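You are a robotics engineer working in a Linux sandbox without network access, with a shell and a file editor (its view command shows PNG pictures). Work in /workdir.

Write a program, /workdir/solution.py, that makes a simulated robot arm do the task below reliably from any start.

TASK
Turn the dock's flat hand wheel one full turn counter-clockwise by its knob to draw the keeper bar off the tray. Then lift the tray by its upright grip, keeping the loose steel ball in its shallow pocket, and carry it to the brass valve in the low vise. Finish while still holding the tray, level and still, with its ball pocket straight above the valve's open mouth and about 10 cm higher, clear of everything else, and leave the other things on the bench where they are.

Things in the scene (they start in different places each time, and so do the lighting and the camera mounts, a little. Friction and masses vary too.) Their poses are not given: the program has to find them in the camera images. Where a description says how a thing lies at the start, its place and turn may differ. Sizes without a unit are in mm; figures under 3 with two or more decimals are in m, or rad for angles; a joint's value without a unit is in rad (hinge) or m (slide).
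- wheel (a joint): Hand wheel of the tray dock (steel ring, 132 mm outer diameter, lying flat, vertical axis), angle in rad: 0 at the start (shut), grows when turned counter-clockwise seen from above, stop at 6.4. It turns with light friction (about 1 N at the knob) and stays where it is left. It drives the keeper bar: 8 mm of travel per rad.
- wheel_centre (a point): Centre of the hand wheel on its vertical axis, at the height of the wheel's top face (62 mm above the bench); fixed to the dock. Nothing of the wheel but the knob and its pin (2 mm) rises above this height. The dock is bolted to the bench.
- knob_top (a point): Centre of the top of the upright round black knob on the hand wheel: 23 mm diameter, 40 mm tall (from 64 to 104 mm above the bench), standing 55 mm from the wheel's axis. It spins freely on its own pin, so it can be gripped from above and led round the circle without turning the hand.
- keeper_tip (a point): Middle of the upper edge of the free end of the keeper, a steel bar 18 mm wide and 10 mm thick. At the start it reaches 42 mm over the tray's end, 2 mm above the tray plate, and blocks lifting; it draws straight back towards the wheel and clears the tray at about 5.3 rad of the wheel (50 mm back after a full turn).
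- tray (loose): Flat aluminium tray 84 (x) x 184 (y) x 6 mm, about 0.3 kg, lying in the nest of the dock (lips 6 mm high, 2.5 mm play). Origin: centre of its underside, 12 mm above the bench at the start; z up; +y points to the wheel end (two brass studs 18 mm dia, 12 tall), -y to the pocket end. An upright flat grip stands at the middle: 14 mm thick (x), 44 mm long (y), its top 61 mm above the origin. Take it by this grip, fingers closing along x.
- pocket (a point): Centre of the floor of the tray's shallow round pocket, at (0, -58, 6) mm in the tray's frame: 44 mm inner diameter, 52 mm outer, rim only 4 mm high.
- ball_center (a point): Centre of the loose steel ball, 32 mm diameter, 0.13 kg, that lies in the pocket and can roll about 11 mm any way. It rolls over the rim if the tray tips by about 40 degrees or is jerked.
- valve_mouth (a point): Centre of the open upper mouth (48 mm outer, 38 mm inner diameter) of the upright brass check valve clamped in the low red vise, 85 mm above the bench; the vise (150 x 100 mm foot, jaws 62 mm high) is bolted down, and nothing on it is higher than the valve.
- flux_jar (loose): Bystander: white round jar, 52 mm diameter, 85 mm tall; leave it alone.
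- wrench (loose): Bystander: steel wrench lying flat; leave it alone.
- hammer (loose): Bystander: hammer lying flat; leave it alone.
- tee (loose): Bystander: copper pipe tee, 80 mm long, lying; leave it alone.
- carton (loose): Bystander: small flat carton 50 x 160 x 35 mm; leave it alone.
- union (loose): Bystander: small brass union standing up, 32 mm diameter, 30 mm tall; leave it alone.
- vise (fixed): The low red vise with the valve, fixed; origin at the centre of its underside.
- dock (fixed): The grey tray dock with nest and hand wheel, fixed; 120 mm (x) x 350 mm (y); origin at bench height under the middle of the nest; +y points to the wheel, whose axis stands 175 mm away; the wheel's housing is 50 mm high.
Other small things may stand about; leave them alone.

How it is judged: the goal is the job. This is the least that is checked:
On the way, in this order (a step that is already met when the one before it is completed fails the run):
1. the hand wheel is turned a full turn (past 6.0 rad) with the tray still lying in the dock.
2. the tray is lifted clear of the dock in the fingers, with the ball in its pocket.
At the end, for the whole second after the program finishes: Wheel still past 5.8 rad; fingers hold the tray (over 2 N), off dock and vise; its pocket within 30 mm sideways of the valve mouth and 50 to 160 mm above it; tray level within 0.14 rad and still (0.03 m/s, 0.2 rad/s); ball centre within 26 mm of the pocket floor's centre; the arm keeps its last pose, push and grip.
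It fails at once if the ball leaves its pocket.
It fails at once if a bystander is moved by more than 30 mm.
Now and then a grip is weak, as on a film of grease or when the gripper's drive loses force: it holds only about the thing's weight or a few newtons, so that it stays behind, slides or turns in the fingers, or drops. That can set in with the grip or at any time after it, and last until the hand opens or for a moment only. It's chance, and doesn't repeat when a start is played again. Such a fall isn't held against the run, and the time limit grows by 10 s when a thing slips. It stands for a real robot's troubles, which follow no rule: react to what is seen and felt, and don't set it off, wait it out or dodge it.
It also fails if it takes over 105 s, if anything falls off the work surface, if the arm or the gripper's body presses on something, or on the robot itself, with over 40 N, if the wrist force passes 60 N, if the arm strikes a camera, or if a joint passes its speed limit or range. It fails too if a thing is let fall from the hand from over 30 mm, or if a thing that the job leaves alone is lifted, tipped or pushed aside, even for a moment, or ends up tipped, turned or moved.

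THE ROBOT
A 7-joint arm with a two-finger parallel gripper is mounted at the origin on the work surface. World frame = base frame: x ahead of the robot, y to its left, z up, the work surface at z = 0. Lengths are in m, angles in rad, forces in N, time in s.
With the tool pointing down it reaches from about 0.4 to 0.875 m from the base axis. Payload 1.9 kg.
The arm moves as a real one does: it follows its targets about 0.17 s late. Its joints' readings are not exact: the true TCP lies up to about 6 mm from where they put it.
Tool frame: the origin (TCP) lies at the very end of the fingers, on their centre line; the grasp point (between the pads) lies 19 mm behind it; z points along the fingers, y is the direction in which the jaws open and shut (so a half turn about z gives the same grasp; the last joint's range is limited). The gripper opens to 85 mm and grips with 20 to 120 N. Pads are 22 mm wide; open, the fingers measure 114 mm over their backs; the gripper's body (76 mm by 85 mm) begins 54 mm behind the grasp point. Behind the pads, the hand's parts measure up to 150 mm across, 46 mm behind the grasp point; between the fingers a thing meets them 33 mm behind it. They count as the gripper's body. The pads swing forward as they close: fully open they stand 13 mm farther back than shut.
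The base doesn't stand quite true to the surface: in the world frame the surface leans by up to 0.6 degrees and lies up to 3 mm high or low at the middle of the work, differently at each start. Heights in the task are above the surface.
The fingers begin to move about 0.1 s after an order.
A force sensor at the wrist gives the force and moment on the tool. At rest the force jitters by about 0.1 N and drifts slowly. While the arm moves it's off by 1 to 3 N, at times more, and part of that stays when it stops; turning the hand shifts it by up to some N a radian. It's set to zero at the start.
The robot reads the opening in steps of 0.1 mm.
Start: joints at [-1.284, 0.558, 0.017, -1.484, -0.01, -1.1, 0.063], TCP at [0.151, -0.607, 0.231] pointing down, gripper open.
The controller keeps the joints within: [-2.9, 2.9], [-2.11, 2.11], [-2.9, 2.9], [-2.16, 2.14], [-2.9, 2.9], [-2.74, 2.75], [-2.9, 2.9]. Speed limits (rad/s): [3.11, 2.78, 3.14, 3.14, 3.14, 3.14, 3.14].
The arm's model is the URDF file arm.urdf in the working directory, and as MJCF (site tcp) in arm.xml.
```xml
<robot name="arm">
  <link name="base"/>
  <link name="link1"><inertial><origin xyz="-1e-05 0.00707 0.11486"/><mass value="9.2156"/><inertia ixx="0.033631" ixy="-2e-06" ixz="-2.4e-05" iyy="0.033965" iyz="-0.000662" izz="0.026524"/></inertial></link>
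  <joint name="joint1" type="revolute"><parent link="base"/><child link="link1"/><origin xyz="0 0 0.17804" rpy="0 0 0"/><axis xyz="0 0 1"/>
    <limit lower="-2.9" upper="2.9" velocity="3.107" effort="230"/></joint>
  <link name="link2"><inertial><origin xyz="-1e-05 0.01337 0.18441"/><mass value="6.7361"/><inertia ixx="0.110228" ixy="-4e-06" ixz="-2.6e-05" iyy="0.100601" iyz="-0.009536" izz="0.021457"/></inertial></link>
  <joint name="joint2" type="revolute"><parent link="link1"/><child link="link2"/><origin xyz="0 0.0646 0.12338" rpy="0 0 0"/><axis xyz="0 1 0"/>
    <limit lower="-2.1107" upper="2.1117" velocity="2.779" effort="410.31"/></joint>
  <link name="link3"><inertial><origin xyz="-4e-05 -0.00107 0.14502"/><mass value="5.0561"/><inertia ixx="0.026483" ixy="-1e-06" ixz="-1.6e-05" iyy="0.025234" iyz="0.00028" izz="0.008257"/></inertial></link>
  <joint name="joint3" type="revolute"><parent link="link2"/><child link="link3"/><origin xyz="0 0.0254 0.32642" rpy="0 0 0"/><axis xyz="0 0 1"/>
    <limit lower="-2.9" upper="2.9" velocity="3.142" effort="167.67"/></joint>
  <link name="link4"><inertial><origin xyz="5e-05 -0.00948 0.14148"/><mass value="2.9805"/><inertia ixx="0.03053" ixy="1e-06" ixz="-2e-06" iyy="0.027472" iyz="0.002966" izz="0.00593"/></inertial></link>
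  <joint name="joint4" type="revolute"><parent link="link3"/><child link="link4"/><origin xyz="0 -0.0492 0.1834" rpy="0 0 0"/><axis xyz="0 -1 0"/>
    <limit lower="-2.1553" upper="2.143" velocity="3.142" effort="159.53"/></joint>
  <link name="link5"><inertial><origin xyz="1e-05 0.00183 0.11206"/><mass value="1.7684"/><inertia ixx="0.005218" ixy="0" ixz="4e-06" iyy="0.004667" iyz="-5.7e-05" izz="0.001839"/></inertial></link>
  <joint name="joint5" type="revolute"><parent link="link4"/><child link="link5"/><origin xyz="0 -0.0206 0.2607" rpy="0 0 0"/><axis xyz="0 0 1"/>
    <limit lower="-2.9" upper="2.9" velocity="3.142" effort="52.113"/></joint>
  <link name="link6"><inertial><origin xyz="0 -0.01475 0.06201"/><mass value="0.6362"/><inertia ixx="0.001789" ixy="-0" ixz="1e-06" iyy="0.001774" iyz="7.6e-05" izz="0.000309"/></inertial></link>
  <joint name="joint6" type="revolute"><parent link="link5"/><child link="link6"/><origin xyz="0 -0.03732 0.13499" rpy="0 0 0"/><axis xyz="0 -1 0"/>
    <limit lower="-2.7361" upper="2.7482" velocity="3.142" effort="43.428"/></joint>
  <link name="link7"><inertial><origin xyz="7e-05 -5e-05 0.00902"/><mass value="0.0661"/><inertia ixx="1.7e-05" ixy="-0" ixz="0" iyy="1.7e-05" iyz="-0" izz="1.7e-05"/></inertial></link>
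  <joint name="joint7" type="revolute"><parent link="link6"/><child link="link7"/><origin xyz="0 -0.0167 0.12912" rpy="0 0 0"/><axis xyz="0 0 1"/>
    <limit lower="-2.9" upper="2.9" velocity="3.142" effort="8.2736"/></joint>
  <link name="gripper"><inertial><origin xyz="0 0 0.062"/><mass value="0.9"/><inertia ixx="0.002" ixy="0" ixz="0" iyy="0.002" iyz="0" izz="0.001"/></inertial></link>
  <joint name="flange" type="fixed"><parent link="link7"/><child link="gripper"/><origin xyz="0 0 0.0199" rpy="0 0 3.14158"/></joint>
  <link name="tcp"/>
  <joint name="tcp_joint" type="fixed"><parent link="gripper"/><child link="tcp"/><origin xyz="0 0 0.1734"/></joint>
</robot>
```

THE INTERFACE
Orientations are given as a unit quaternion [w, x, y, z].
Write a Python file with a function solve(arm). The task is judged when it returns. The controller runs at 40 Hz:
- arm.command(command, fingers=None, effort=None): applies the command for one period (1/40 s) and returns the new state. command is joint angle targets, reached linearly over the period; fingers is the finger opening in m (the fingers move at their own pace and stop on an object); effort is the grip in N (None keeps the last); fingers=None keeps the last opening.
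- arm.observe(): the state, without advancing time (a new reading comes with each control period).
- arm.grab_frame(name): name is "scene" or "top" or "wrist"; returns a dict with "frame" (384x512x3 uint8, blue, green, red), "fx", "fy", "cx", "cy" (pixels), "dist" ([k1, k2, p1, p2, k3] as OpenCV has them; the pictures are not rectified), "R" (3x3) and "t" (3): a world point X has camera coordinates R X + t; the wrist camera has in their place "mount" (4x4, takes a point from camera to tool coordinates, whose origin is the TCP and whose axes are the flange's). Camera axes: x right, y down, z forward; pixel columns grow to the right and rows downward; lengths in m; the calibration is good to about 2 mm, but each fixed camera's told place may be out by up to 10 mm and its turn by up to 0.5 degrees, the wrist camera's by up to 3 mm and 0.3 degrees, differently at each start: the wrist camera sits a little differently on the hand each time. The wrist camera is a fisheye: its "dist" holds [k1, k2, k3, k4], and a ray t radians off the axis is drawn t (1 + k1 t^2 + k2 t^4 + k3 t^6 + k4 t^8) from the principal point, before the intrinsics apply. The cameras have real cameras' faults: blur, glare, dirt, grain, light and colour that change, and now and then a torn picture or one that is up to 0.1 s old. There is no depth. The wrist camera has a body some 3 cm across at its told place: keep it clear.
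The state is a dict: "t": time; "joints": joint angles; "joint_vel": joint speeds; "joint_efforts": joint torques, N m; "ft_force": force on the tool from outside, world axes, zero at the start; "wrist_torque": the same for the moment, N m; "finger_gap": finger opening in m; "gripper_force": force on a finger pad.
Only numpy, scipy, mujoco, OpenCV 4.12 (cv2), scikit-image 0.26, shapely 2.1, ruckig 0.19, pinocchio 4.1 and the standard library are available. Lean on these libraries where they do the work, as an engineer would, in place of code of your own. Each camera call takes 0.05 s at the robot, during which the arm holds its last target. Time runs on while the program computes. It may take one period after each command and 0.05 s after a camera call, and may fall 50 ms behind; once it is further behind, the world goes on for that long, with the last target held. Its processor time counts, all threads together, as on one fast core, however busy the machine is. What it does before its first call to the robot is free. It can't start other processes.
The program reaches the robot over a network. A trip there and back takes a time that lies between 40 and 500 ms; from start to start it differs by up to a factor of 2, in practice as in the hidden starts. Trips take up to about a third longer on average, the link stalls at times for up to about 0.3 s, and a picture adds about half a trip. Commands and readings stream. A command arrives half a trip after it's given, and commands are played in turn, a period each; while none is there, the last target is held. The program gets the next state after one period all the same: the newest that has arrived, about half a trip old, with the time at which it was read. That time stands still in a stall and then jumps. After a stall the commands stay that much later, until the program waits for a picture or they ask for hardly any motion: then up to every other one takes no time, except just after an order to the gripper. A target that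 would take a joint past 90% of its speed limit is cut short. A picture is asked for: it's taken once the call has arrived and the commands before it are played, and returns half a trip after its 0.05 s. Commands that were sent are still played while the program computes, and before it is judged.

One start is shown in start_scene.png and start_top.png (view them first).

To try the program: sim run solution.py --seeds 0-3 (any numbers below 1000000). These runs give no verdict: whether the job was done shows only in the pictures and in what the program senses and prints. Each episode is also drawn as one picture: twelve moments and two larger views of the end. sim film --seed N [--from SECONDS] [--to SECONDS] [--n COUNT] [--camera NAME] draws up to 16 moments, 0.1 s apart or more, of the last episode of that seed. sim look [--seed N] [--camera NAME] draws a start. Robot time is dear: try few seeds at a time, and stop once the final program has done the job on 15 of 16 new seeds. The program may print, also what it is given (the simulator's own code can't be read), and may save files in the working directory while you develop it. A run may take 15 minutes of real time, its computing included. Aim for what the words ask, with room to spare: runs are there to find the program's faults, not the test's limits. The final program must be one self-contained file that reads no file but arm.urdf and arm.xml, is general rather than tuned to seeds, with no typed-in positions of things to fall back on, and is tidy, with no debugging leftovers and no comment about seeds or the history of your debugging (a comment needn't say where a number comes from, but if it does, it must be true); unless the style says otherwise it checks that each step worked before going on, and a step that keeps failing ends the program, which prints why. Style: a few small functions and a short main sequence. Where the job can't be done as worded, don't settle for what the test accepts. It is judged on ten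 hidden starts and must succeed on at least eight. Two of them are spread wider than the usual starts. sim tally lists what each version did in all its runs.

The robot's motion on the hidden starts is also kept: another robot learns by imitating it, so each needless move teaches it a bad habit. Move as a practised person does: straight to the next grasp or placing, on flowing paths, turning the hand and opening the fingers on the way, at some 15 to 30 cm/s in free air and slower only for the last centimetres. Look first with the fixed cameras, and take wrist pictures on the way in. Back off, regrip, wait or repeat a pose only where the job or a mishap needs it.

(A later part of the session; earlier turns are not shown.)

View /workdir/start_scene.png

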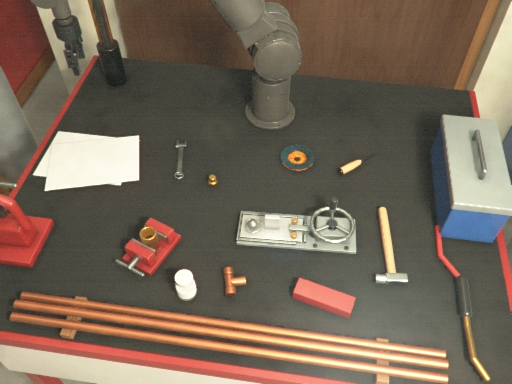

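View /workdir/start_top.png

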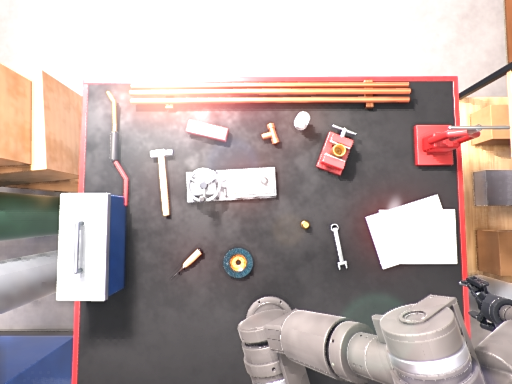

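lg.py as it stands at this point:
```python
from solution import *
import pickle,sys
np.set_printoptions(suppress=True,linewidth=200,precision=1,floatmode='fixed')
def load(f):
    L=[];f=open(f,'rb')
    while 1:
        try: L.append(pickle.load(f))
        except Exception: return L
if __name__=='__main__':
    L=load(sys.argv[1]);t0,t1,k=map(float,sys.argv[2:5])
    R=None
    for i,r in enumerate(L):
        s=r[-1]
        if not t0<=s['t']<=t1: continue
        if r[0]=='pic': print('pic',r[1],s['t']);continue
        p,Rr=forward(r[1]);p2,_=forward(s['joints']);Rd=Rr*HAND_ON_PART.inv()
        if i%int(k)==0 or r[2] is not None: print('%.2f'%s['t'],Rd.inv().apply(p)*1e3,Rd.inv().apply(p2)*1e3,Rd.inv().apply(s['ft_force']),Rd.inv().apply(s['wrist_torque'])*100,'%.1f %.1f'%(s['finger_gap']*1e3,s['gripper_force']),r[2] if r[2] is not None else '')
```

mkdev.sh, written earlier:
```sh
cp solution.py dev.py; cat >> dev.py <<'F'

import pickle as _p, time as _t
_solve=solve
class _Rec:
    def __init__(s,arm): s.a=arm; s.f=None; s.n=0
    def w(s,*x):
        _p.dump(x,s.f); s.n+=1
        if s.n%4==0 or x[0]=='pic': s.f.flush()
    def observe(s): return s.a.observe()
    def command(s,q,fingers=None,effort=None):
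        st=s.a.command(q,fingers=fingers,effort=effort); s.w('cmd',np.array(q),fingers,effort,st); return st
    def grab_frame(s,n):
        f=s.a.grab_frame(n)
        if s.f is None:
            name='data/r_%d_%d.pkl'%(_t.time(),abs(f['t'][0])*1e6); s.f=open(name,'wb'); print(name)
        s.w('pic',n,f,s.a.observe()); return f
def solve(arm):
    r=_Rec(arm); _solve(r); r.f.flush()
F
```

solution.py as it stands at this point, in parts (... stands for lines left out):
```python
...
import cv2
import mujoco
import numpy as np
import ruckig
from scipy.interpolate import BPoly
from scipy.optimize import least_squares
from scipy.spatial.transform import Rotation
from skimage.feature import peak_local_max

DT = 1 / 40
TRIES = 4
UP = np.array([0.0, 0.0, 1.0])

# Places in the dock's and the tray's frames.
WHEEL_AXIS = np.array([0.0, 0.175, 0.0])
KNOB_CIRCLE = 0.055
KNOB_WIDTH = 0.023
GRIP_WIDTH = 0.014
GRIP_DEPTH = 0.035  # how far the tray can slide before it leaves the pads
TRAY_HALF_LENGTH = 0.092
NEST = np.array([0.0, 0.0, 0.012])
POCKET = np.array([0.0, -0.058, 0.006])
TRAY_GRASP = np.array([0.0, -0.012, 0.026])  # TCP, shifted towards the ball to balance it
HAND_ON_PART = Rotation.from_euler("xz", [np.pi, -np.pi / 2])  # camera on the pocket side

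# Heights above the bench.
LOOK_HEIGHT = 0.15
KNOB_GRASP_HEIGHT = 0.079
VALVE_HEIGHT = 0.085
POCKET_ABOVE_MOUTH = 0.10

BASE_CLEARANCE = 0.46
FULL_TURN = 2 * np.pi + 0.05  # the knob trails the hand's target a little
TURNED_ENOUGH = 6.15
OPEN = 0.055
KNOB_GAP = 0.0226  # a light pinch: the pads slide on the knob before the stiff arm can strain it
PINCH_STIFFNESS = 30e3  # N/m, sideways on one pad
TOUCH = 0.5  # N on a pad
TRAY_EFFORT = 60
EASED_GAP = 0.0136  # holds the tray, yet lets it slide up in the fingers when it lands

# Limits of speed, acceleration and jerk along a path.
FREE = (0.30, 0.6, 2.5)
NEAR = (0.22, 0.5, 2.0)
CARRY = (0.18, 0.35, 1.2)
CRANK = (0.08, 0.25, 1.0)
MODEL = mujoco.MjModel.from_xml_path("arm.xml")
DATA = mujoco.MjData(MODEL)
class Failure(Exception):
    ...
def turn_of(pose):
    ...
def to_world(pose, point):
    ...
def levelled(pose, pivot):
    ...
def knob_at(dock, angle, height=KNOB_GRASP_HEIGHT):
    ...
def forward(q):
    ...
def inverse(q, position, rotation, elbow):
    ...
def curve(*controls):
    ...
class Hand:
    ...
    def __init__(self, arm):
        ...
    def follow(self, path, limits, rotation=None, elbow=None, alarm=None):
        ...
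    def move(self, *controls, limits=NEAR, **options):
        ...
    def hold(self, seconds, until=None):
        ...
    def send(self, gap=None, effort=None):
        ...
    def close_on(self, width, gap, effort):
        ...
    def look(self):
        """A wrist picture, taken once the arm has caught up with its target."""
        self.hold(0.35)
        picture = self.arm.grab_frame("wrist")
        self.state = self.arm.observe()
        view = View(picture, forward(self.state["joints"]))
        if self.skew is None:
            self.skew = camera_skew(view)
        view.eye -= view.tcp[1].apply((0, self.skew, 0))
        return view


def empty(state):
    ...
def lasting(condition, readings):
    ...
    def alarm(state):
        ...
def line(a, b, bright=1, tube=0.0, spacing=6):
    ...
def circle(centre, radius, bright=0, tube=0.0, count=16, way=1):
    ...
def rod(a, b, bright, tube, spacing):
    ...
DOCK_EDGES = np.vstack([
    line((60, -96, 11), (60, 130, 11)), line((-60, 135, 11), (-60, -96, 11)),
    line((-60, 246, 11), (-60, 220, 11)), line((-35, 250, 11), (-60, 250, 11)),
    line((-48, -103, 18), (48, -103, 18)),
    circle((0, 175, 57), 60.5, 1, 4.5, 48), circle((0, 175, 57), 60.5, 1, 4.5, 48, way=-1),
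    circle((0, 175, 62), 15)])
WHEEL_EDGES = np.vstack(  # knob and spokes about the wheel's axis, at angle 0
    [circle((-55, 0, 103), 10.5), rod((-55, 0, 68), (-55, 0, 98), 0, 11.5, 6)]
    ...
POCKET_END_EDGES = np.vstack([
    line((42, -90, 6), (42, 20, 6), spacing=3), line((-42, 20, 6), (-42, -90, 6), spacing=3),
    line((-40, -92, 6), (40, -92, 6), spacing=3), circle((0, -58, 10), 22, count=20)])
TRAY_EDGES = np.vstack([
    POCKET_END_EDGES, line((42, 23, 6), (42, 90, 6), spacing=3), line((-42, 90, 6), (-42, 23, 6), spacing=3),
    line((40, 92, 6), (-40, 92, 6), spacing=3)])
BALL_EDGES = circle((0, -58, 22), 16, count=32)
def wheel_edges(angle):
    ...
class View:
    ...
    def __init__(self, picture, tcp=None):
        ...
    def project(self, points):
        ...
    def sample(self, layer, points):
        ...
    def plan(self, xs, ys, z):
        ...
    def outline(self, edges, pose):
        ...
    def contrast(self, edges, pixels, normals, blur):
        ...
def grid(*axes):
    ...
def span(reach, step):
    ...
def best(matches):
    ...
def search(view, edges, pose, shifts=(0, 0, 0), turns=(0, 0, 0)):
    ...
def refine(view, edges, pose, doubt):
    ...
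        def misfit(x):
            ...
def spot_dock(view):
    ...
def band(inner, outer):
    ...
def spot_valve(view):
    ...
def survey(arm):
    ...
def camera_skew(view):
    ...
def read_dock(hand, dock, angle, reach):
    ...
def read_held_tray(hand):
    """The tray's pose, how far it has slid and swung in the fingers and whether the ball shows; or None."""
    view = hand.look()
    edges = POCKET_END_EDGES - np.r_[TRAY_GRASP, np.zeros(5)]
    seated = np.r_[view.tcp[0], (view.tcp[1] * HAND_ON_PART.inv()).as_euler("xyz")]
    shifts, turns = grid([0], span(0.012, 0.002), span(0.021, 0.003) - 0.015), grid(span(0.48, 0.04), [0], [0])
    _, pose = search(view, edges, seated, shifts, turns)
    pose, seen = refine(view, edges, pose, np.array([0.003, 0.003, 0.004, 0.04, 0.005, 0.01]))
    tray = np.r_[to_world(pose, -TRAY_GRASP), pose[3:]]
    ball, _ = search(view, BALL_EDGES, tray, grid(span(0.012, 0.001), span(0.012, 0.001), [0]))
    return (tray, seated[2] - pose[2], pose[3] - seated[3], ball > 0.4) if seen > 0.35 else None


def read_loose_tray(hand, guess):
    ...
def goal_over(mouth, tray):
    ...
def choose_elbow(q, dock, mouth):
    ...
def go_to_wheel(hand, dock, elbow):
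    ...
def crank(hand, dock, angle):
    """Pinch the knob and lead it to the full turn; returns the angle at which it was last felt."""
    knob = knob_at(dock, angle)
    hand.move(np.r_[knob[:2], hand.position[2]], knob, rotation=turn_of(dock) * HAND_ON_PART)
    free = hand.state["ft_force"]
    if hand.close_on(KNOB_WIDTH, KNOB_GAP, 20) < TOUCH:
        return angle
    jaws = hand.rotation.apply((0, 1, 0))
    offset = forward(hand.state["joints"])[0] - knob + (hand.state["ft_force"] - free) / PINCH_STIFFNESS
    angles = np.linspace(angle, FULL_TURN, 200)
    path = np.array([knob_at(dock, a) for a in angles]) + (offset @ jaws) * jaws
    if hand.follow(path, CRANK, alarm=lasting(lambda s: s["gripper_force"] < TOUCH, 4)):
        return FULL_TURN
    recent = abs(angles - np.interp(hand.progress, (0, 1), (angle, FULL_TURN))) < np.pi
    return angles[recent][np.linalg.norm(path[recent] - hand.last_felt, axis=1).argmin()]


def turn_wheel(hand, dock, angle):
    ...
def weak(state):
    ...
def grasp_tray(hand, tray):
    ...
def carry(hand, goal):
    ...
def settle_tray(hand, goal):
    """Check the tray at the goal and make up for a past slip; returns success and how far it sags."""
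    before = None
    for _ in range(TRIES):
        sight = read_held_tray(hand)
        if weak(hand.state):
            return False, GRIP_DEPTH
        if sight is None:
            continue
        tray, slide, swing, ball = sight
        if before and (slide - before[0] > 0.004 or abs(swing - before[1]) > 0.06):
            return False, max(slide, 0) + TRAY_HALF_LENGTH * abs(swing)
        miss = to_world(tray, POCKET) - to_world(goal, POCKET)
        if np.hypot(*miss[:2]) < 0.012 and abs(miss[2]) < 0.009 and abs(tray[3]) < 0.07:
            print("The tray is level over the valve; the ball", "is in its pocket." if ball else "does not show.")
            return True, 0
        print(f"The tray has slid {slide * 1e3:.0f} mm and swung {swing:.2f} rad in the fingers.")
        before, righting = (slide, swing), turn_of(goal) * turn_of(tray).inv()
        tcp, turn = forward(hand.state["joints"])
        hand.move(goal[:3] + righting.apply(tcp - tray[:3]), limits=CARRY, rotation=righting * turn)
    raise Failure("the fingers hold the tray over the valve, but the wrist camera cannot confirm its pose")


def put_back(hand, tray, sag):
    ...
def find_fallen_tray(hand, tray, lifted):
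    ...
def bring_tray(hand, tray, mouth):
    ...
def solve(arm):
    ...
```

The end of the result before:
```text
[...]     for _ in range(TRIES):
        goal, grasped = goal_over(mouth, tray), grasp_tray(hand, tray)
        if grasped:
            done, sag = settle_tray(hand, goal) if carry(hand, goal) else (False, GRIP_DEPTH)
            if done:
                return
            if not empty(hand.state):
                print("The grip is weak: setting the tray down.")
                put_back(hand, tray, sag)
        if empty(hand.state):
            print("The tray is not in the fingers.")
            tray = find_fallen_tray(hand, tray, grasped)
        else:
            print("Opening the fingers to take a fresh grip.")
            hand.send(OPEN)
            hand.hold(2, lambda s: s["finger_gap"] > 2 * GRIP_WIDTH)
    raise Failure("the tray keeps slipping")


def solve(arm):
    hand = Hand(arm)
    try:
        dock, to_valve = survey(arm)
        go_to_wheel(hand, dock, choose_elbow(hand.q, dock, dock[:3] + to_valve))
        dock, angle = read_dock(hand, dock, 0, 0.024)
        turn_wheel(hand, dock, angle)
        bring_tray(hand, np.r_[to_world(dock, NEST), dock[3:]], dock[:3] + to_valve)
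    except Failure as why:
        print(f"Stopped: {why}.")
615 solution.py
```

```bash
cd /workdir; cat > t13.py <<'E'
from lg import *
import work as S,glob,io,contextlib
np.set_printoptions(precision=2)
class H:
    def __init__(s,w,sk): s.w=w;s.sk=sk
    def look(s):
        s.v=View(s.w[2],forward(s.w[3]['joints']));s.v.eye-=s.v.tcp[1].apply((0,s.sk,0)); return s.v
ims=[]
for f in sorted(glob.glob('data/r_*')):
    L=load(f);P=[r for r in L if r[0]=='pic' and r[1]=='wrist']
    if not P: continue
    h=H(P[-1],camera_skew(View(P[0][2],forward(P[0][3]['joints']))))
    with contextlib.redirect_stdout(io.StringIO()): t=S.read_held_tray(h)[0]
    g=grid(span(0.012, 0.001), span(0.012, 0.001), [0]).reshape(-1,3);g=g[np.linalg.norm(g,axis=1)<.0125]
    print(f,np.array([search(h.v,E,t,g)[0] for E in(BALL_EDGES,circle((0,-58,22),16,1,count=32,way=-1))]))
    ims.append(cv2.resize(h.v.image[110:220,200:310],None,fx=2,fy=2))
ims+=[ims[0]*0]*(-len(ims)%6)
cv2.imwrite('m.png',np.vstack([np.hstack(ims[i:i+6]) for i in range(0,len(ims),6)]))
E
python t13.py
```

View /workdir/m.png

```text
data/r_1799218180_24981.pkl [0.44 0.44]
data/r_1799218180_36623.pkl [0.00 0.00]
data/r_1799218180_43695.pkl [0.83 0.77]
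data/r_1799218180_60993.pkl [0.83 0.90]
data/r_1799218502_40151.pkl [0.58 0.56]
data/r_1799218503_20550.pkl [0.55 0.45]
data/r_1799218504_43196.pkl [0.71 0.69]
data/r_1799218504_9580.pkl [0.50 0.30]
data/r_1799218591_55064.pkl [0.46 0.29]
data/r_1799218593_17832.pkl [0.76 0.69]
data/r_1799218803_36041.pkl [0.88 0.63]
data/r_1799218926_53572.pkl [0.70 0.58]
data/r_1799220054_56566.pkl [0.80 0.46]
data/r_1799220188_26518.pkl [0.92 0.59]
data/r_1799220294_50783.pkl [0.63 0.61]
data/r_1799220449_32377.pkl [0.46 0.28]
data/r_1799220569_33700.pkl [0.83 0.47]
```

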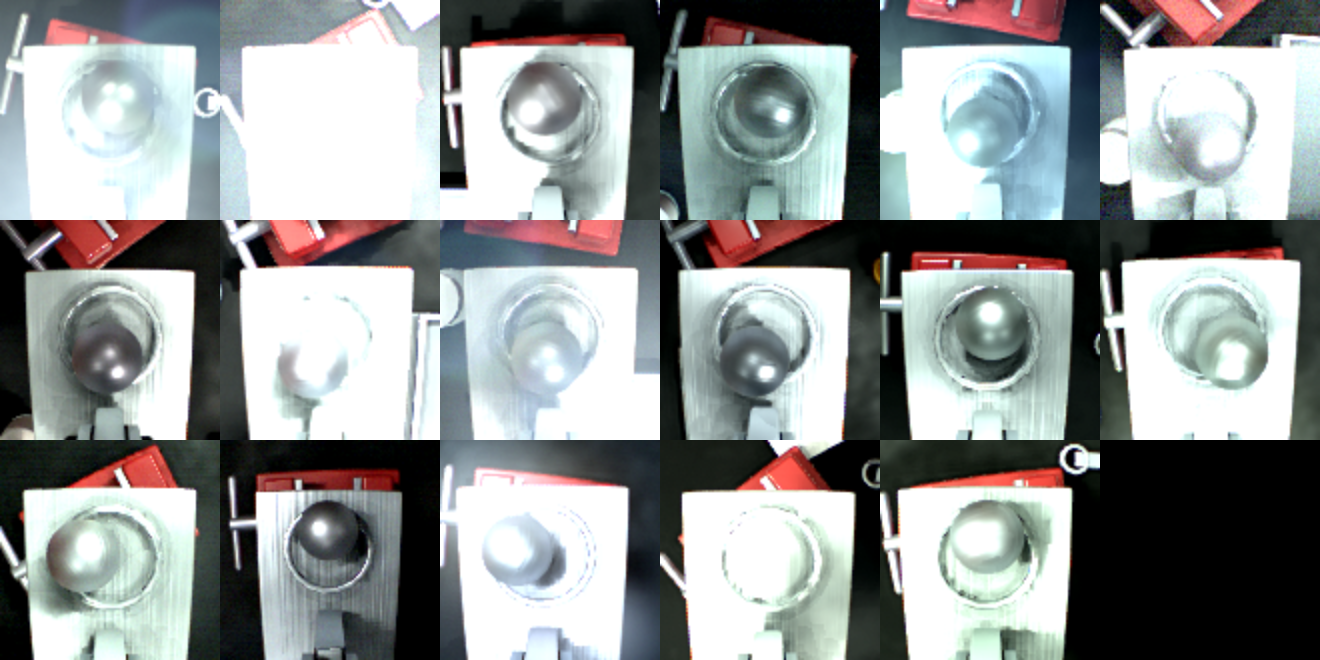

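```bash
cd /workdir; python - <<'E'
s=open('work.py').read()
def rep(a,b):
    global s
    assert s.count(a)==1,a
    s=s.replace(a,b)
rep("ball > 0.4","ball > 0.6")
rep('"is in its pocket." if ball else "does not show."','"shows in its pocket." if ball else "is not confirmed."')
rep("self.skew = camera_skew(view)","self.skew = camera_skew(view) - FELT_OFFSET")
rep("TOUCH = 0.5","FELT_OFFSET = 0.001  # mean measured distance along the jaws' axis from the knob as seen to the knob as felt\nTOUCH = 0.5")
rep("\nBASE_CLEARANCE = 0.46\n","\nBASE_CLEARANCE = 0.46  # from the base axis, on the way in\n")
rep("# Places in the dock's and the tray's frames.","# Sizes, and places in the dock's and the tray's frames.")
rep("# Heights above the bench.","# Heights.")
open('work.py','w').write(s)
E
sh mkdev.sh; grep -c DBG solution.py; sim run solution.py --seeds 2000-2007
```

```text
0
seed 2000: ran (27.53 s, 0.87 s of it while the program computed)
  peaks (forces smoothed over 0.04 s; joint_speed as a share of its limit): {'wrist_N': 21.8, 'joint_speed': 0.22}
  printed:
    Lost the knob near 3.4 rad.
    The wheel stands at 6.25 rad.
    The tray is level over the valve; the ball is not confirmed.
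seed 2001: ran (28.65 s, 1.02 s of it while the program computed)
  peaks (forces smoothed over 0.04 s; joint_speed as a share of its limit): {'wrist_N': 17.74, 'joint_speed': 0.21}
  printed:
    Lost the knob near 3.2 rad.
    The wheel stands at 6.27 rad.
    The tray is level over the valve; the ball shows in its pocket.
seed 2002: ran (21.36 s, 0.85 s of it while the program computed)
  peaks (forces smoothed over 0.04 s; joint_speed as a share of its limit): {'wrist_N': 19.13, 'joint_speed': 0.23}
  printed:
    The wheel stands at 6.43 rad.
    The tray is level over the valve; the ball shows in its pocket.
seed 2003: ran (22.81 s, 0.68 s of it while the program computed)
  peaks (forces smoothed over 0.04 s; joint_speed as a share of its limit): {'wrist_N': 27.46, 'joint_speed': 0.26}
  printed:
    The wheel stands at 6.17 rad.
    The tray is level over the valve; the ball shows in its pocket.
seed 2004: ran (21.11 s, 1.03 s of it while the program computed)
  peaks (forces smoothed over 0.04 s; joint_speed as a share of its limit): {'wrist_N': 22.26, 'joint_speed': 0.28}
  printed:
    The wheel stands at 6.27 rad.
    The tray is level over the valve; the ball shows in its pocket.
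seed 2005: ran (21.18 s, 0.85 s of it while the program computed)
  peaks (forces smoothed over 0.04 s; joint_speed as a share of its limit): {'wrist_N': 23.43, 'joint_speed': 0.24}
  printed:
    The wheel stands at 6.29 rad.
    The tray is level over the valve; the ball shows in its pocket.
seed 2006: ran (22.37 s, 0.92 s of it while the program computed)
  peaks (forces smoothed over 0.04 s; joint_speed as a share of its limit): {'wrist_N': 26.64, 'joint_speed': 0.26}
  printed:
    The wheel stands at 6.37 rad.
    The tray is level over the valve; the ball shows in its pocket.
seed 2007: ran (21.44 s, 0.92 s of it while the program computed)
  peaks (forces smoothed over 0.04 s; joint_speed as a share of its limit): {'wrist_N': 20.44, 'joint_speed': 0.27}
  printed:
    The wheel stands at 6.33 rad.
    The tray is level over the valve; the ball shows in its pocket.
seed 2000 drawn, picture: /workdir/pics/film_35_2000.png
seed 2001 drawn, picture: /workdir/pics/film_35_2001.png
seed 2002 drawn, picture: /workdir/pics/film_35_2002.png
seed 2003 drawn, picture: /workdir/pics/film_35_2003.png
seed 2004 drawn, picture: /workdir/pics/film_35_2004.png
seed 2005 drawn, picture: /workdir/pics/film_35_2005.png
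seed 2006 drawn, picture: /workdir/pics/film_35_2006.png
seed 2007 drawn, picture: /workdir/pics/film_35_2007.png
8 run
```

```bash
cd /workdir; sim run dev.py --seeds 2000-2001 | tee o.txt; for f in $(grep -o 'data/r_.*pkl' o.txt); do python lg.py $f 6.5 13 4; echo; done
```

```text
seed 2000: ran (27.54 s, 0.94 s of it while the program computed)
  peaks (forces smoothed over 0.04 s; joint_speed as a share of its limit): {'wrist_N': 20.26, 'joint_speed': 0.22}
  printed:
    data/r_1799221023_35497.pkl
    survey [0.91 0.88] [np.True_, np.True_] [(np.float32(8.8), array([-0.132, -0.344,  0.085])), (np.float32(5.2), array([-0.132, -0.338,  0.085]))]
    dock [ 0.5508  0.124   0.0062 -0.0025 -0.0101  0.3032] 0.68 wheel -0.02 0.74 skew -0.00175
    offset -2.25 [6.2 2.8 6.3] 5.164703596383333
    Lost the knob near 3.3 rad.
    dock [ 0.5505  0.1242  0.0064 -0.0045  0.0008  0.3033] 0.65 wheel 3.07 0.43 skew -0.00175
    offset -1.86 [6.7 2.2 3.5] 6.599354222416878
    dock [ 0.5505  0.1235  0.0074  0.0021 -0.0185  0.302 ] 0.52 wheel 6.25 0.62 skew -0.00175
    The wheel stands at 6.25 rad.
    held [-0.0012 -0.0038 -0.0035] [0.002 0.    0.307] 0.94 0.44
    The tray is level over the valve; the ball is not confirmed.
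seed 2001: ran (28.52 s, 0.87 s of it while the program computed)
  peaks (forces smoothed over 0.04 s; joint_speed as a share of its limit): {'wrist_N': 17.53, 'joint_speed': 0.21}
  printed:
    data/r_1799221023_30651.pkl
    survey [0.69 0.85] [np.True_, np.True_] [(np.float32(7.7), array([-0.085, -0.525,  0.085])), (np.float32(6.4), array([-0.088, -0.526,  0.085]))]
    dock [6.330e-01 9.460e-02 2.000e-04 1.200e-03 8.500e-03 3.962e-01] 0.74 wheel 0.02 0.86 skew -0.003
    offset 1.47 [-5.6 -1.7  9.4] 6.569528952240944
    Lost the knob near 3.0 rad.
    dock [ 6.339e-01  9.400e-02  1.000e-04  2.100e-03 -4.000e-04  4.039e-01] 0.67 wheel 2.93 0.67 skew -0.003
    offset 1.01 [-5.  -0.8  8.7] 6.814278736710548
    dock [ 0.6325  0.0943  0.0015 -0.003   0.0019  0.396 ] 0.6 wheel 6.27 0.75 skew -0.003
    The wheel stands at 6.27 rad.
    held [-0.0001 -0.0028 -0.0004] [-0.002 -0.001  0.395] 0.89 0.8
    The tray is level over the valve; the ball shows in its pocket.
seed 2000 drawn, picture: /workdir/pics/film_37_2000.png
seed 2001 drawn, picture: /workdir/pics/film_37_2001.png
2 run
6.55 [508.5 125.7 122.2] [512.4 126.4 150.0] [ 0.4 -0.3  0.4] [ 1.2 -1.5 -2.2] 54.9 0.0 
6.65 [507.8 127.2 109.3] [514.2 128.9 148.5] [ 1.1 -0.1  1.1] [ 2.4 -6.4 -2.1] 54.9 0.0 
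6.75 [507.3 128.6  97.8] [513.1 130.3 141.5] [ 0.2 -0.7  0.4] [-0.3 -1.0 -2.1] 54.9 0.0 
6.83 [507.0 129.6  89.6] [510.7 130.8 133.3] [ 0.4 -0.3  0.6] [ 0.6 -0.2 -1.7] 54.9 0.0 
6.95 [506.9 130.1  85.8] [508.6 130.5 117.6] [ 0.2 -0.4  0.0] [ 1.4 -1.4 -2.5] 54.9 0.0 
7.05 [506.9 130.2  84.8] [507.5 130.3 105.1] [ 0.5 -0.1  0.0] [ 1.2 -1.1 -1.8] 54.9 0.0 
7.14 [506.9 130.2  84.8] [506.9 130.1  95.6] [ 0.8  0.1 -0.4] [ 0.7 -1.2 -2.0] 54.9 0.0 
7.25 [506.9 130.2  84.8] [506.5 130.0  88.5] [ 0.7 -0.1 -0.3] [ 1.1 -1.8 -2.0] 54.9 0.0 
7.27 [506.9 130.2  84.8] [506.5 130.0  87.9] [ 0.7 -0.4 -0.1] [ 0.7 -1.7 -2.1] 54.9 0.0 0.0226
7.35 [506.9 130.2  84.8] [506.7 130.1  85.9] [ 0.2 -0.3 -0.2] [ 0.9 -1.8 -1.6] 54.9 0.0 
7.43 [506.9 130.2  84.8] [506.9 130.2  85.4] [ 0.4 -0.4  0.1] [-0.1 -1.4 -2.2] 54.9 0.0 
7.55 [506.9 130.2  84.8] [507.1 130.3  85.4] [ 0.5 -0.4 -0.2] [ 0.9 -1.9 -1.7] 54.4 0.0 
7.63 [506.9 130.2  84.8] [507.1 130.3  85.3] [ 0.4 -0.4  0.0] [ 0.5 -0.9 -2.3] 43.0 0.0 
7.76 [506.9 130.2  84.8] [507.9 130.4  85.5] [14.6 -0.4  3.9] [  -1.6 -254.7    1.4] 24.3 6.5 
7.85 [509.1 130.2  84.8] [508.9 130.5  85.5] [7.5 0.3 4.9] [   6.6 -137.9    0.7] 22.7 6.5 
7.95 [509.1 129.9  84.8] [508.9 130.5  85.5] [7.4 0.3 4.2] [   9.7 -136.6    0.5] 22.7 6.5 
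8.05 [509.1 128.3  84.8] [508.9 130.5  85.5] [7.4 0.3 4.3] [   8.1 -136.6    0.9] 22.7 6.5 
8.16 [509.3 124.5  84.8] [508.9 130.5  85.3] [ 7.8  0.6 15.8] [  12.4 -149.9    1.5] 22.7 7.4 
8.26 [510.1 118.5  84.8] [508.8 130.5  84.9] [10.5  0.6 16.4] [  12.9 -202.4    2.0] 22.7 7.6 
8.35 [512.1 111.3  84.8] [508.8 130.5  84.9] [10.8  0.7 16.7] [  12.1 -207.3    1.5] 22.7 7.7 
8.45 [515.2 104.0  84.8] [508.9 129.9  84.9] [ 7.6  1.4 18.1] [  18.5 -142.5    0.2] 22.7 7.6 
8.53 [519.3  97.1  84.8] [509.3 127.1  84.8] [-3.4  1.1 16.9] [16.0 79.2 -2.9] 22.7 7.5 
8.66 [524.4  91.0  84.8] [510.2 119.6  84.7] [-5.8 -0.3 16.3] [ -1.3 115.6  -2.1] 22.7 7.6 
8.74 [530.4  85.6  84.8] [511.6 113.6  84.8] [-1.3 -0.0 16.9] [ 8.5 32.6 -1.6] 22.7 7.5 
8.84 [537.0  81.2  84.8] [514.0 106.5  84.3] [ 5.6  3.6 16.3] [  66.7 -108.9   -0.3] 22.7 7.7 
8.96 [544.3  77.8  84.8] [518.4  98.7  83.9] [ 2.2  2.7 16.5] [ 48.2 -43.8  -0.7] 22.7 7.7 
9.05 [551.9  75.5  84.8] [522.6  93.2  83.7] [ 0.5  0.9 16.8] [26.6 -6.8 -0.6] 22.7 7.9 
9.05 [559.8  74.3  84.8] [522.6  93.2  83.7] [ 0.5  0.9 16.8] [26.6 -6.8 -0.6] 22.7 7.9 
9.25 [567.8  74.2  84.8] [533.8  83.6  83.3] [-3.0 -3.6 17.3] [-63.7  57.9  -1.3] 22.7 8.2 
9.35 [575.7  75.3  84.8] [538.3  81.0  82.8] [-2.6 -3.8 17.8] [-64.7  44.5  -0.7] 22.7 8.4 
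9.44 [583.4  77.6  84.8] [540.6  79.9  82.8] [-3.6 -4.5 12.5] [-79.0  54.7   0.1] 22.7 8.0 
9.55 [590.6  80.9  84.8] [545.4  78.1  82.8] [-4.6 -9.5 11.9] [-174.5   79.8   -0.3] 22.7 8.2 
9.65 [597.3  85.3  84.8] [552.4  76.8  82.6] [ -3.8 -11.5  10.6] [-207.8   63.7    1.0] 22.7 8.3 
9.74 [603.3  90.6  84.8] [559.8  76.6  82.4] [ -2.1 -12.4   8.5] [-226.2   33.3    1.4] 22.7 8.1 
9.85 [608.5  96.7  84.8] [568.9  77.1  82.3] [  0.7 -14.4   5.8] [-254.6  -16.3    1.9] 22.7 7.7 
9.95 [612.7 103.4  84.8] [577.3  78.7  82.3] [  2.2 -11.8   5.1] [-207.3  -45.8    2.8] 22.7 7.6 
10.05 [615.9 110.8  84.8] [584.8  80.6  82.2] [-2.8  4.2  6.8] [87.5 45.1 -3.2] 22.7 7.6 
10.15 [618.1 118.5  84.8] [591.3  83.9  82.2] [-2.8  2.0  7.7] [44.3 36.1 -3.4] 22.7 7.7 
10.24 [619.0 126.4  84.8] [597.4  88.1  82.2] [ 0.2 -1.9  5.8] [-24.9  -6.4  -1.3] 22.7 7.6 
10.35 [618.8 134.4  84.8] [603.8  94.1  82.2] [ 3.1 -4.2  4.7] [-68.7 -57.3   0.6] 22.7 7.4 
10.44 [617.5 142.3  84.8] [608.5 100.0  82.3] [ 5.6 -5.0 -1.9] [-82.0 -98.0   2.1] 22.7 7.0 
10.53 [615.0 149.9  84.8] [612.1 105.9  82.2] [ 7.5 -5.2 -0.7] [ -85.9 -133.8    3.7] 22.7 7.2 
10.65 [611.5 157.0  84.8] [616.0 115.5  82.3] [10.2 -4.6 -3.7] [ -73.3 -184.1    4.4] 22.7 7.4 
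10.76 [606.9 163.6  84.8] [617.7 124.2  82.3] [12.2 -3.4 -5.6] [ -49.7 -220.2    5.8] 22.7 7.6 
10.85 [601.5 169.4  84.8] [618.2 131.8  82.3] [14.9 -2.2 -7.8] [ -23.2 -261.7    8.5] 22.7 8.0 
10.95 [595.2 174.4  84.8] [617.7 140.0  82.4] [16.3  2.7 -9.9] [  59.3 -268.0   17.8] 22.7 7.6 
11.06 [588.3 178.5  84.8] [613.0 148.0  82.4] [ 0.4 -0.3  0.7] [ 0.6 -2.8 -1.3] 22.6 0.0 
11.15 [581.1 181.4  84.8] [611.2 155.3  82.4] [ 0.2 -0.2  0.2] [ 1.8 -2.2 -1.6] 22.6 0.0 
11.26 [574.4 183.1  84.8] [606.9 162.7  82.2] [ 0.1 -0.9  0.2] [ 0.5 -0.7 -2.1] 22.6 0.0 
11.34 [569.6 183.8  84.8] [602.1 167.5  82.6] [ 0.5 -0.4 -0.2] [ 0.5 -2.3 -2.7] 22.6 0.0 
11.43 [567.2 184.0  84.8] [597.2 171.9  83.6] [ 0.4 -0.2 -0.1] [ 0.9 -1.2 -1.4] 22.6 0.0 
11.54 [566.4 184.0  84.8] [589.6 177.0  84.7] [ 0.4 -0.4  0.1] [ 0.8 -0.8 -2.1] 22.6 0.0 
11.65 [566.4 184.0  84.8] [581.8 180.7  84.9] [ 1.2 -0.3 -0.1] [ 0.9 -0.6 -3.0] 22.6 0.0 
11.74 [566.4 184.0  84.8] [575.9 182.4  85.0] [ 0.2  0.0 -0.0] [ 0.4  0.2 -1.5] 22.6 0.0 
11.84 [566.4 184.0  84.8] [571.1 183.4  85.1] [ 0.2  0.1 -0.0] [ 1.1  1.0 -2.0] 22.6 0.0 0.055
11.95 [566.4 184.0  85.1] [568.1 183.8  85.1] [ 0.2 -0.3  0.3] [ 1.0 -0.3 -1.4] 22.6 0.0 
12.05 [566.4 184.0  87.5] [567.0 183.9  84.9] [ 0.2 -0.1  0.1] [ 0.4 -0.5 -0.9] 22.6 0.0 
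12.13 [566.6 183.8  93.7] [566.6 183.9  84.7] [ 0.4 -0.3 -0.0] [ 0.4 -0.8 -2.2] 23.1 0.0 
12.26 [567.5 183.0 104.9] [566.5 183.9  84.7] [ 0.3 -0.3 -0.1] [ 0.6 -0.1 -1.2] 40.8 0.0 
12.36 [570.5 180.3 119.8] [566.9 184.1  86.1] [ 0.2 -0.0 -0.1] [ 0.3 -0.5 -1.5] 54.4 0.0 
12.43 [576.9 174.6 135.2] [565.9 183.7  88.8] [ 0.5 -0.3 -0.0] [ 0.2 -1.1 -2.1] 54.9 0.0 
12.54 [586.9 165.5 146.8] [562.3 182.3  96.0] [-0.2 -0.9 -0.5] [-1.5  3.1 -1.0] 54.9 0.0 
12.64 [598.1 155.5 153.0] [564.3 183.0 109.1] [ 0.5 -0.0 -0.3] [ 4.1  1.6 -2.4] 54.9 0.0 
12.74 [607.3 147.2 155.2] [569.9 181.1 124.6] [-0.1 -0.3 -0.6] [ 2.8  0.1 -0.9] 54.9 0.0 
12.82 [612.9 142.1 155.7] [575.9 176.4 135.9] [ 0.1 -0.4  0.5] [ 2.1  1.2 -1.2] 54.9 0.0 
12.95 [615.3 140.0 155.8] [588.6 165.8 148.7] [-0.4  0.0 -0.1] [ 1.6 -0.3 -1.6] 54.9 0.0 

6.53 [566.1  15.3 108.3] [565.2  20.8 147.8] [-0.3 -0.2  0.3] [-0.1  2.6  0.6] 54.9 0.0 
6.62 [566.1  15.8  95.7] [568.8  21.9 143.3] [0.0 0.1 0.8] [ 3.1  1.2 -0.1] 54.9 0.0 
6.73 [566.1  16.3  86.1] [570.7  21.2 132.8] [ 0.6 -0.2  0.3] [ 1.7 -2.2  0.9] 54.9 0.0 
6.83 [566.1  16.6  81.1] [568.6  19.4 118.8] [ 0.1 -1.1 -0.0] [0.4 0.2 0.2] 54.9 0.0 
6.93 [566.1  16.7  79.5] [567.2  18.0 105.0] [-0.1 -0.7  0.1] [ 0.5 -0.1  0.5] 54.9 0.0 
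7.03 [566.1  16.7  79.4] [566.5  17.2  93.3] [ 0.0 -0.4 -0.2] [ 0.3 -0.4  0.8] 54.9 0.0 
7.11 [566.1  16.7  79.4] [566.1  16.9  86.8] [-0.2 -0.7 -0.2] [ 0.4 -0.8  0.7] 54.9 0.0 
7.18 [566.1  16.7  79.4] [565.9  16.8  82.8] [ 0.2 -0.2 -0.2] [ 0.9 -0.6  0.6] 54.9 0.0 0.0226
7.23 [566.1  16.7  79.4] [565.9  16.7  81.3] [-0.1 -0.3 -0.3] [ 0.4 -0.7  0.5] 54.9 0.0 
7.33 [566.1  16.7  79.4] [566.2  16.7  80.2] [-0.2 -0.3 -0.2] [ 0.3 -0.4  0.7] 54.9 0.0 
7.42 [566.1  16.7  79.4] [566.4  16.8  80.1] [-0.2 -0.2 -0.2] [ 0.2 -1.0  1.2] 54.9 0.0 
7.53 [566.1  16.7  79.4] [566.4  16.8  80.0] [-0.1 -0.2 -0.3] [ 1.2 -1.8  0.6] 50.3 0.0 
7.63 [566.1  16.7  79.4] [566.4  16.8  80.0] [-0.1 -0.1 -0.2] [ 1.2 -0.9  0.6] 35.5 0.0 
7.74 [566.1  16.7  79.4] [565.0  16.6  79.7] [-10.7  -0.3   9.5] [  0.4 189.0  -1.7] 22.8 4.8 
7.83 [564.6  16.7  79.4] [564.8  16.6  79.5] [-5.9  0.2 10.9] [  3.6 109.7  -0.4] 22.7 6.9 
7.91 [564.7  16.2  79.4] [564.8  16.6  79.5] [-5.9  0.2 11.7] [  6.7 108.6  -0.8] 22.7 7.0 
8.02 [564.8  14.1  79.4] [564.8  16.6  79.5] [-6.0  0.2 11.6] [  5.1 108.6  -0.6] 22.7 7.0 
8.12 [565.2   9.8  79.4] [564.8  16.6  79.5] [-6.0  0.2 11.6] [  5.0 107.9  -0.9] 22.7 7.0 
8.23 [566.6   3.4  79.4] [564.8  16.6  79.3] [-3.1  0.3 13.9] [ 5.8 54.3  0.2] 22.7 7.2 
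8.33 [569.1  -3.9  79.4] [564.8  15.6  79.2] [-2.9  0.8 14.4] [15.1 49.0  0.2] 22.7 7.2 
8.43 [572.8 -11.0  79.4] [564.9  13.2  79.2] [-2.2  1.2 15.0] [17.2 36.2  0.3] 22.7 7.3 
8.52 [577.4 -17.4  79.4] [565.1   9.7  79.2] [ 0.1  1.0 15.4] [21.6 -9.6  0.7] 22.7 7.3 
8.63 [583.0 -23.2  79.4] [566.1   2.9  79.1] [11.7  3.6 14.3] [  62.8 -234.5    2.5] 22.7 7.9 
8.72 [589.3 -28.1  79.4] [567.9  -3.2  78.7] [ 3.0  2.6 14.2] [ 45.2 -70.1   0.7] 22.7 7.4 
8.83 [596.3 -32.0  79.4] [571.1 -10.7  78.3] [ 3.0  3.1 14.5] [ 55.0 -65.8   0.8] 22.7 7.5 
8.93 [603.8 -34.8  79.4] [575.1 -17.1  78.1] [ 0.9  1.8 14.5] [ 42.3 -29.4   0.3] 22.7 7.7 
9.04 [611.6 -36.6  79.4] [580.4 -23.4  77.9] [-1.4  0.4 15.6] [12.5 12.5  0.0] 22.7 7.8 
9.13 [619.5 -37.2  79.4] [585.5 -27.9  77.7] [-2.9 -1.8 15.3] [-28.4  45.5   1.3] 22.7 8.0 
9.23 [627.5 -36.6  79.4] [591.9 -32.2  77.5] [-3.9 -3.7 15.7] [-64.0  64.2   1.2] 22.7 8.2 
9.33 [635.3 -34.9  79.4] [599.3 -35.6  77.5] [-3.9 -6.7 13.9] [-122.9   68.9    2.4] 22.7 8.1 
9.43 [642.8 -32.0  79.4] [607.0 -37.7  77.2] [-3.4 -9.2 12.4] [-157.7   54.7    1.7] 22.7 8.0 
9.53 [649.8 -28.2  79.4] [614.4 -38.6  77.1] [-1.8 -9.8  9.7] [-182.1   33.4    2.2] 22.7 7.8 
9.63 [656.1 -23.3  79.4] [623.3 -38.7  77.0] [-1.0 -6.9  9.4] [-121.1    4.9    2.1] 22.7 7.8 
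9.72 [661.7 -17.6  79.4] [629.7 -38.3  76.9] [-2.1  7.2  9.6] [141.3  35.4  -0.9] 22.7 7.8 
9.83 [666.4 -11.1  79.4] [637.7 -36.4  76.8] [-3.9  6.7 12.0] [122.5  60.1  -1.4] 22.7 8.2 
9.93 [670.1  -4.0  79.4] [644.3 -33.4  76.8] [-2.6  2.3 10.3] [49.5 44.2 -0.2] 22.7 8.0 
10.03 [672.7   3.5  79.4] [651.5 -28.8  76.8] [-1.0 -1.1  9.0] [-10.5  14.1   1.0] 22.7 7.9 
10.12 [674.2  11.4  79.4] [657.1 -24.1  76.8] [ 0.9 -2.5  7.2] [-47.3 -18.8   0.7] 22.7 7.7 
10.20 [674.6  19.4  79.4] [661.2 -19.7  76.8] [ 2.5 -3.6  6.4] [-68.6 -50.5   2.1] 22.7 7.6 
10.32 [673.8  27.3  79.4] [666.9 -11.4  76.7] [ 5.7 -5.0  3.5] [ -86.7 -110.9    2.8] 22.7 7.4 
10.43 [671.9  35.1  79.4] [670.3  -4.0  76.7] [ 8.4 -5.2  1.4] [ -85.1 -161.2    3.1] 22.7 7.4 
10.54 [668.8  42.4  79.4] [672.8   5.2  76.7] [11.1 -3.7 -0.4] [ -63.8 -207.3    2.9] 22.7 7.5 
10.60 [664.7  49.3  79.4] [673.4   9.9  76.7] [13.0 -3.1 -1.8] [ -48.2 -234.0    5.3] 22.7 7.7 
10.62 [659.7  55.5  79.4] [673.5  12.0  76.7] [14.2 -2.8 -2.7] [ -41.5 -250.5    7.1] 22.7 7.9 
10.83 [653.8  60.9  79.4] [671.5  28.9  76.6] [-0.2 -0.6 -0.1] [ 1.4 -0.1  1.1] 22.6 0.0 
10.93 [647.2  65.4  79.4] [670.7  35.1  76.3] [-0.2  0.3  0.2] [ 4.2 -2.4  0.3] 22.6 0.0 
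11.03 [640.3  68.8  79.4] [668.6  39.0  76.2] [ 0.0 -1.0 -0.1] [-0.6 -2.1  0.9] 22.6 0.0 
11.12 [634.2  70.9  79.4] [665.1  43.9  77.2] [-0.5 -0.6  0.0] [-0.4  1.7  1.0] 22.6 0.0 
11.22 [630.1  71.8  79.4] [661.5  50.5  78.4] [ 0.4  0.1 -0.2] [ 1.1 -2.0  1.3] 22.6 0.0 
11.33 [628.2  72.2  79.4] [656.2  57.3  79.2] [ 0.2 -0.4  0.2] [ 1.9 -0.9  1.2] 22.6 0.0 
11.42 [627.7  72.2  79.4] [651.2  61.7  79.5] [-0.0 -0.3 -0.0] [ 2.3 -0.7  0.7] 22.6 0.0 
11.53 [627.7  72.2  79.4] [644.1  66.5  79.5] [ 0.2  0.1 -0.3] [ 2.3 -0.1  0.8] 22.6 0.0 
11.63 [627.7  72.2  79.4] [637.3  69.6  79.7] [-0.2 -0.2 -0.1] [1.6 0.3 0.8] 22.6 0.0 
11.70 [627.7  72.2  79.4] [633.9  70.7  79.8] [-0.2 -0.1  0.3] [1.2 1.1 0.8] 22.6 0.0 0.055
11.73 [627.7  72.2  79.4] [632.5  71.1  79.8] [-0.4 -0.4  0.1] [1.6 1.0 1.7] 22.6 0.0 
11.83 [627.7  72.2  80.0] [629.7  71.8  79.8] [-0.6  0.0 -0.0] [0.9 0.3 0.2] 22.6 0.0 
11.92 [627.7  72.2  83.2] [628.5  72.0  79.6] [-0.2 -0.2  0.1] [1.5 0.5 1.5] 22.6 0.0 
12.03 [628.0  71.8  90.7] [627.9  72.0  79.3] [-0.2 -0.2  0.2] [ 0.8 -0.5  0.5] 22.6 0.0 
12.13 [629.3  70.2 103.0] [627.7  72.1  79.2] [-0.2 -0.3  0.1] [ 0.6 -0.3  0.8] 37.1 0.0 
12.21 [632.9  65.7 118.4] [627.9  72.1  79.7] [-0.2 -0.1 -0.1] [ 1.1 -0.1 -0.1] 48.3 0.0 
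12.30 [640.0  56.8 133.1] [628.1  72.2  82.0] [ 0.3  0.0 -0.4] [ 1.7 -3.1  1.2] 54.9 0.0 
12.42 [649.8  44.4 143.1] [624.4  71.6  88.4] [ 0.5 -0.2 -0.3] [ 1.0 -2.0 -0.1] 54.9 0.0 
12.42 [659.9  31.8 148.0] [624.4  71.6  88.4] [ 0.5 -0.2 -0.3] [ 1.0 -2.0 -0.1] 54.9 0.0 
12.42 [668.0  21.7 149.9] [624.4  71.6  88.4] [ 0.5 -0.2 -0.3] [ 1.0 -2.0 -0.1] 54.9 0.0 
12.73 [673.0  15.4 150.3] [636.8  63.1 128.8] [ 0.5 -0.6  0.7] [-0.8 -3.5  0.9] 54.9 0.0 
12.81 [675.3  12.6 150.4] [638.4  60.4 131.5] [ 0.3 -0.4  0.4] [-0.1 -2.2  0.5] 54.9 0.0 
12.93 [675.8  11.9 150.4] [641.3  55.1 136.0] [-0.8  0.5 -0.5] [5.0 3.8 1.0] 54.9 0.0
```

```bash
cd /workdir; python - <<'E'
s=open('work.py').read()
def rep(a,b):
    global s
    assert s.count(a)==1,a
    s=s.replace(a,b)
rep("KNOB_GAP = 0.0226  # a light pinch: the pads slide on the knob before the stiff arm can strain it\n",
"""# A pinch of about 11 N: light enough to slide before the stiff arm strains the knob, and firm
# enough to keep both pads on it, for it would roll along a single pad.
KNOB_GAP = 0.0224
SWING_WIDE = 0.001  # the lagging arm cuts the far side of the circle by this much
""")
rep("""    path = np.array([knob_at(dock, a) for a in angles]) + (offset @ jaws) * jaws
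""","""    wide = SWING_WIDE * np.sin(angles / 2) ** 2 * np.minimum(angles - angle, 1)
    path = np.array([knob_at(dock, a) for a in angles]) + np.outer(offset @ jaws - wide, jaws)
""")
open('work.py','w').write(s)
E
sh mkdev.sh; cat > cr.py <<'E'
from lg import *
for f in sys.argv[1:]:
    L=[r for r in load(f) if r[0]=='cmd'];i=[k for k,r in enumerate(L) if r[2] is not None and .02<r[2]<.025][0];j=[k for k,r in enumerate(L) if k>i and r[2] is not None][0]
    Rd=forward(L[i][1])[1]*HAND_ON_PART.inv();F=np.array([Rd.inv().apply(r[-1]['ft_force']-L[i][-1]['ft_force']) for r in L[i+20:j+8]]);G=np.array([r[-1]['gripper_force'] for r in L[i+20:j+8]])
    print(f);print(' Fx',F[::8,0].round().astype(int));print(' Fz',F[::8,2].round().astype(int));print(' N2',(G-abs(F[:,0])/2)[::8].round().astype(int))
E
sim run dev.py --seeds 2000-2003 | tee o.txt | grep -v -e survey -e drawn; python cr.py $(grep -o 'data/r_.*pkl' o.txt)
```

```text
seed 2000: ran (21.92 s, 0.86 s of it while the program computed)
  peaks (forces smoothed over 0.04 s; joint_speed as a share of its limit): {'wrist_N': 28.21, 'joint_speed': 0.22}
  printed:
    data/r_1799221158_35497.pkl
    dock [ 0.5506  0.124   0.0064 -0.0065 -0.0081  0.3023] 0.69 wheel -0.02 0.71 skew -0.00175
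    offset -2.06 [4.7 0.9 6. ] 10.104670822620392
    dock [ 0.5512  0.1226  0.0074  0.0096 -0.0019  0.3011] 0.55 wheel 6.23 0.53 skew -0.00175
    The wheel stands at 6.23 rad.
    held [-0.0012 -0.0036 -0.0008] [ 0.001 -0.     0.306] 0.95 0.46
    The tray is level over the valve; the ball is not confirmed.
seed 2001: ran (22.87 s, 0.9 s of it while the program computed)
  peaks (forces smoothed over 0.04 s; joint_speed as a share of its limit): {'wrist_N': 26.13, 'joint_speed': 0.21}
  printed:
    data/r_1799221158_30651.pkl
    dock [ 6.332e-01  9.520e-02  4.000e-04 -3.400e-03 -2.000e-04  3.932e-01] 0.72 wheel 0.02 0.86 skew -0.003
    offset 1.8 [-6.9 -2.1 15.9] 10.882190018892288
    dock [ 0.6335  0.0949  0.0029 -0.0051 -0.0059  0.397 ] 0.54 wheel 6.25 0.74 skew -0.003
    The wheel stands at 6.25 rad.
    held [-0.0002 -0.0034  0.0004] [ 0.005 -0.001  0.392] 0.93 0.76
    The tray is level over the valve; the ball shows in its pocket.
seed 2002: ran (21.42 s, 0.91 s of it while the program computed)
  peaks (forces smoothed over 0.04 s; joint_speed as a share of its limit): {'wrist_N': 24.91, 'joint_speed': 0.23}
  printed:
    data/r_1799221157_45645.pkl
    dock [0.5142 0.1073 0.0008 0.0057 0.0138 0.0351] 0.65 wheel 0.02 0.69 skew -0.0022500000000000003
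    offset 1.68 [-11.2   0.6  17.2] 11.596503853797913
    dock [0.5147 0.1074 0.0042 0.0072 0.0012 0.0358] 0.53 wheel 6.33 0.52 skew -0.0022500000000000003
    The wheel stands at 6.33 rad.
    held [-0.0007 -0.0034 -0.0006] [ 0.01  -0.     0.033] 0.87 0.8
    The tray is level over the valve; the ball shows in its pocket.
seed 2003: ran (23.0 s, 0.88 s of it while the program computed)
  peaks (forces smoothed over 0.04 s; joint_speed as a share of its limit): {'wrist_N': 34.6, 'joint_speed': 0.26}
  printed:
    data/r_1799221158_51699.pkl
    dock [ 4.640e-01  1.482e-01 -2.600e-03  4.000e-04 -1.010e-02 -4.090e-01] 0.72 wheel -0.02 0.62 skew -0.0022500000000000003
    offset -0.03 [-2.1  1.3 11.1] 11.404057145118713
    dock [ 0.4648  0.1487 -0.0007  0.0075 -0.0052 -0.4026] 0.56 wheel 6.21 0.7 skew -0.0022500000000000003
    The wheel stands at 6.21 rad.
    held [-0.0005 -0.0035 -0.0007] [ 0.008 -0.001 -0.41 ] 0.9 0.63
    The tray is level over the valve; the ball shows in its pocket.
4 run
data/r_1799221158_35497.pkl
 Fx [12  4  4  5 -5 -6  1 -1 -4 -5 -2  3 -4 -1  2  6 10  0  2  4  5  1 -6  6  5  2  0  0]
 Fz [ 4  7 16 25 29 28 26 27 28 21 21 16 20 17 16 11  8  7 22 17 14 13 15 13 13 13 15 17]
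 N2 [ 0  8  9  9 10  9 12 12 11 10 11 10 10 12 11  9  6 11 11 10  9 11  9  9  9 11 12 12]
data/r_1799221158_30651.pkl
 Fx [ 0 -7 -7 -4 -2  8  2  0 -2 -1 -1 -5 -3 -1  4  6  0  2  7 10  7  2 -2  5  6  2  0 -1]
 Fz [ 0 16 16 25 26 20 23 24 24 24 24 22 20 17 13 12  6 25 17 12 12 12 14 10 10 11 15 16]
 N2 [ 0  7  7  9 11  7 10 12 11 12 11 10 10 12  9  8 11 12  9  7  8 11 11  9  9 11 12 12]
data/r_1799221157_45645.pkl
 Fx [-13 -11  -6  -3  -4  -5   6   1  -1  -1   3 -11  -8  -4   1   6  12   2   4   4   0  -6  -7   4   0  -2  -2]
 Fz [20 18 25 24 24 23 -5  5  9 11 11 15 17 16 13  9  5 26 18 14 12 14 17 13 13 14 15]
 N2 [ 5  6  9 11 11 10  8 12 12 12 12  8  9 11 12 10  6 13 11 11 13 10 10 11 13 12 12]
data/r_1799221158_51699.pkl
 Fx [  0  -2  -2  -2  -3  -3  -2  -1   5   1  -3  -5  -2  -2 -17  -9  -1   4  11   3   3  -1  -7 -11 -16  -7   0  -1]
 Fz [ 0 11 11 14 30 25 23 24 22  3 11 17 21 23 30 29 26 22 13 10 26 20 18 21 22 23 19 22]
 N2 [ 0 10 10 11 12 12 12 13 11 12 11 11 12 13  7 10 14 12  8 11 13 13 10  8  7 11 14 14]
```

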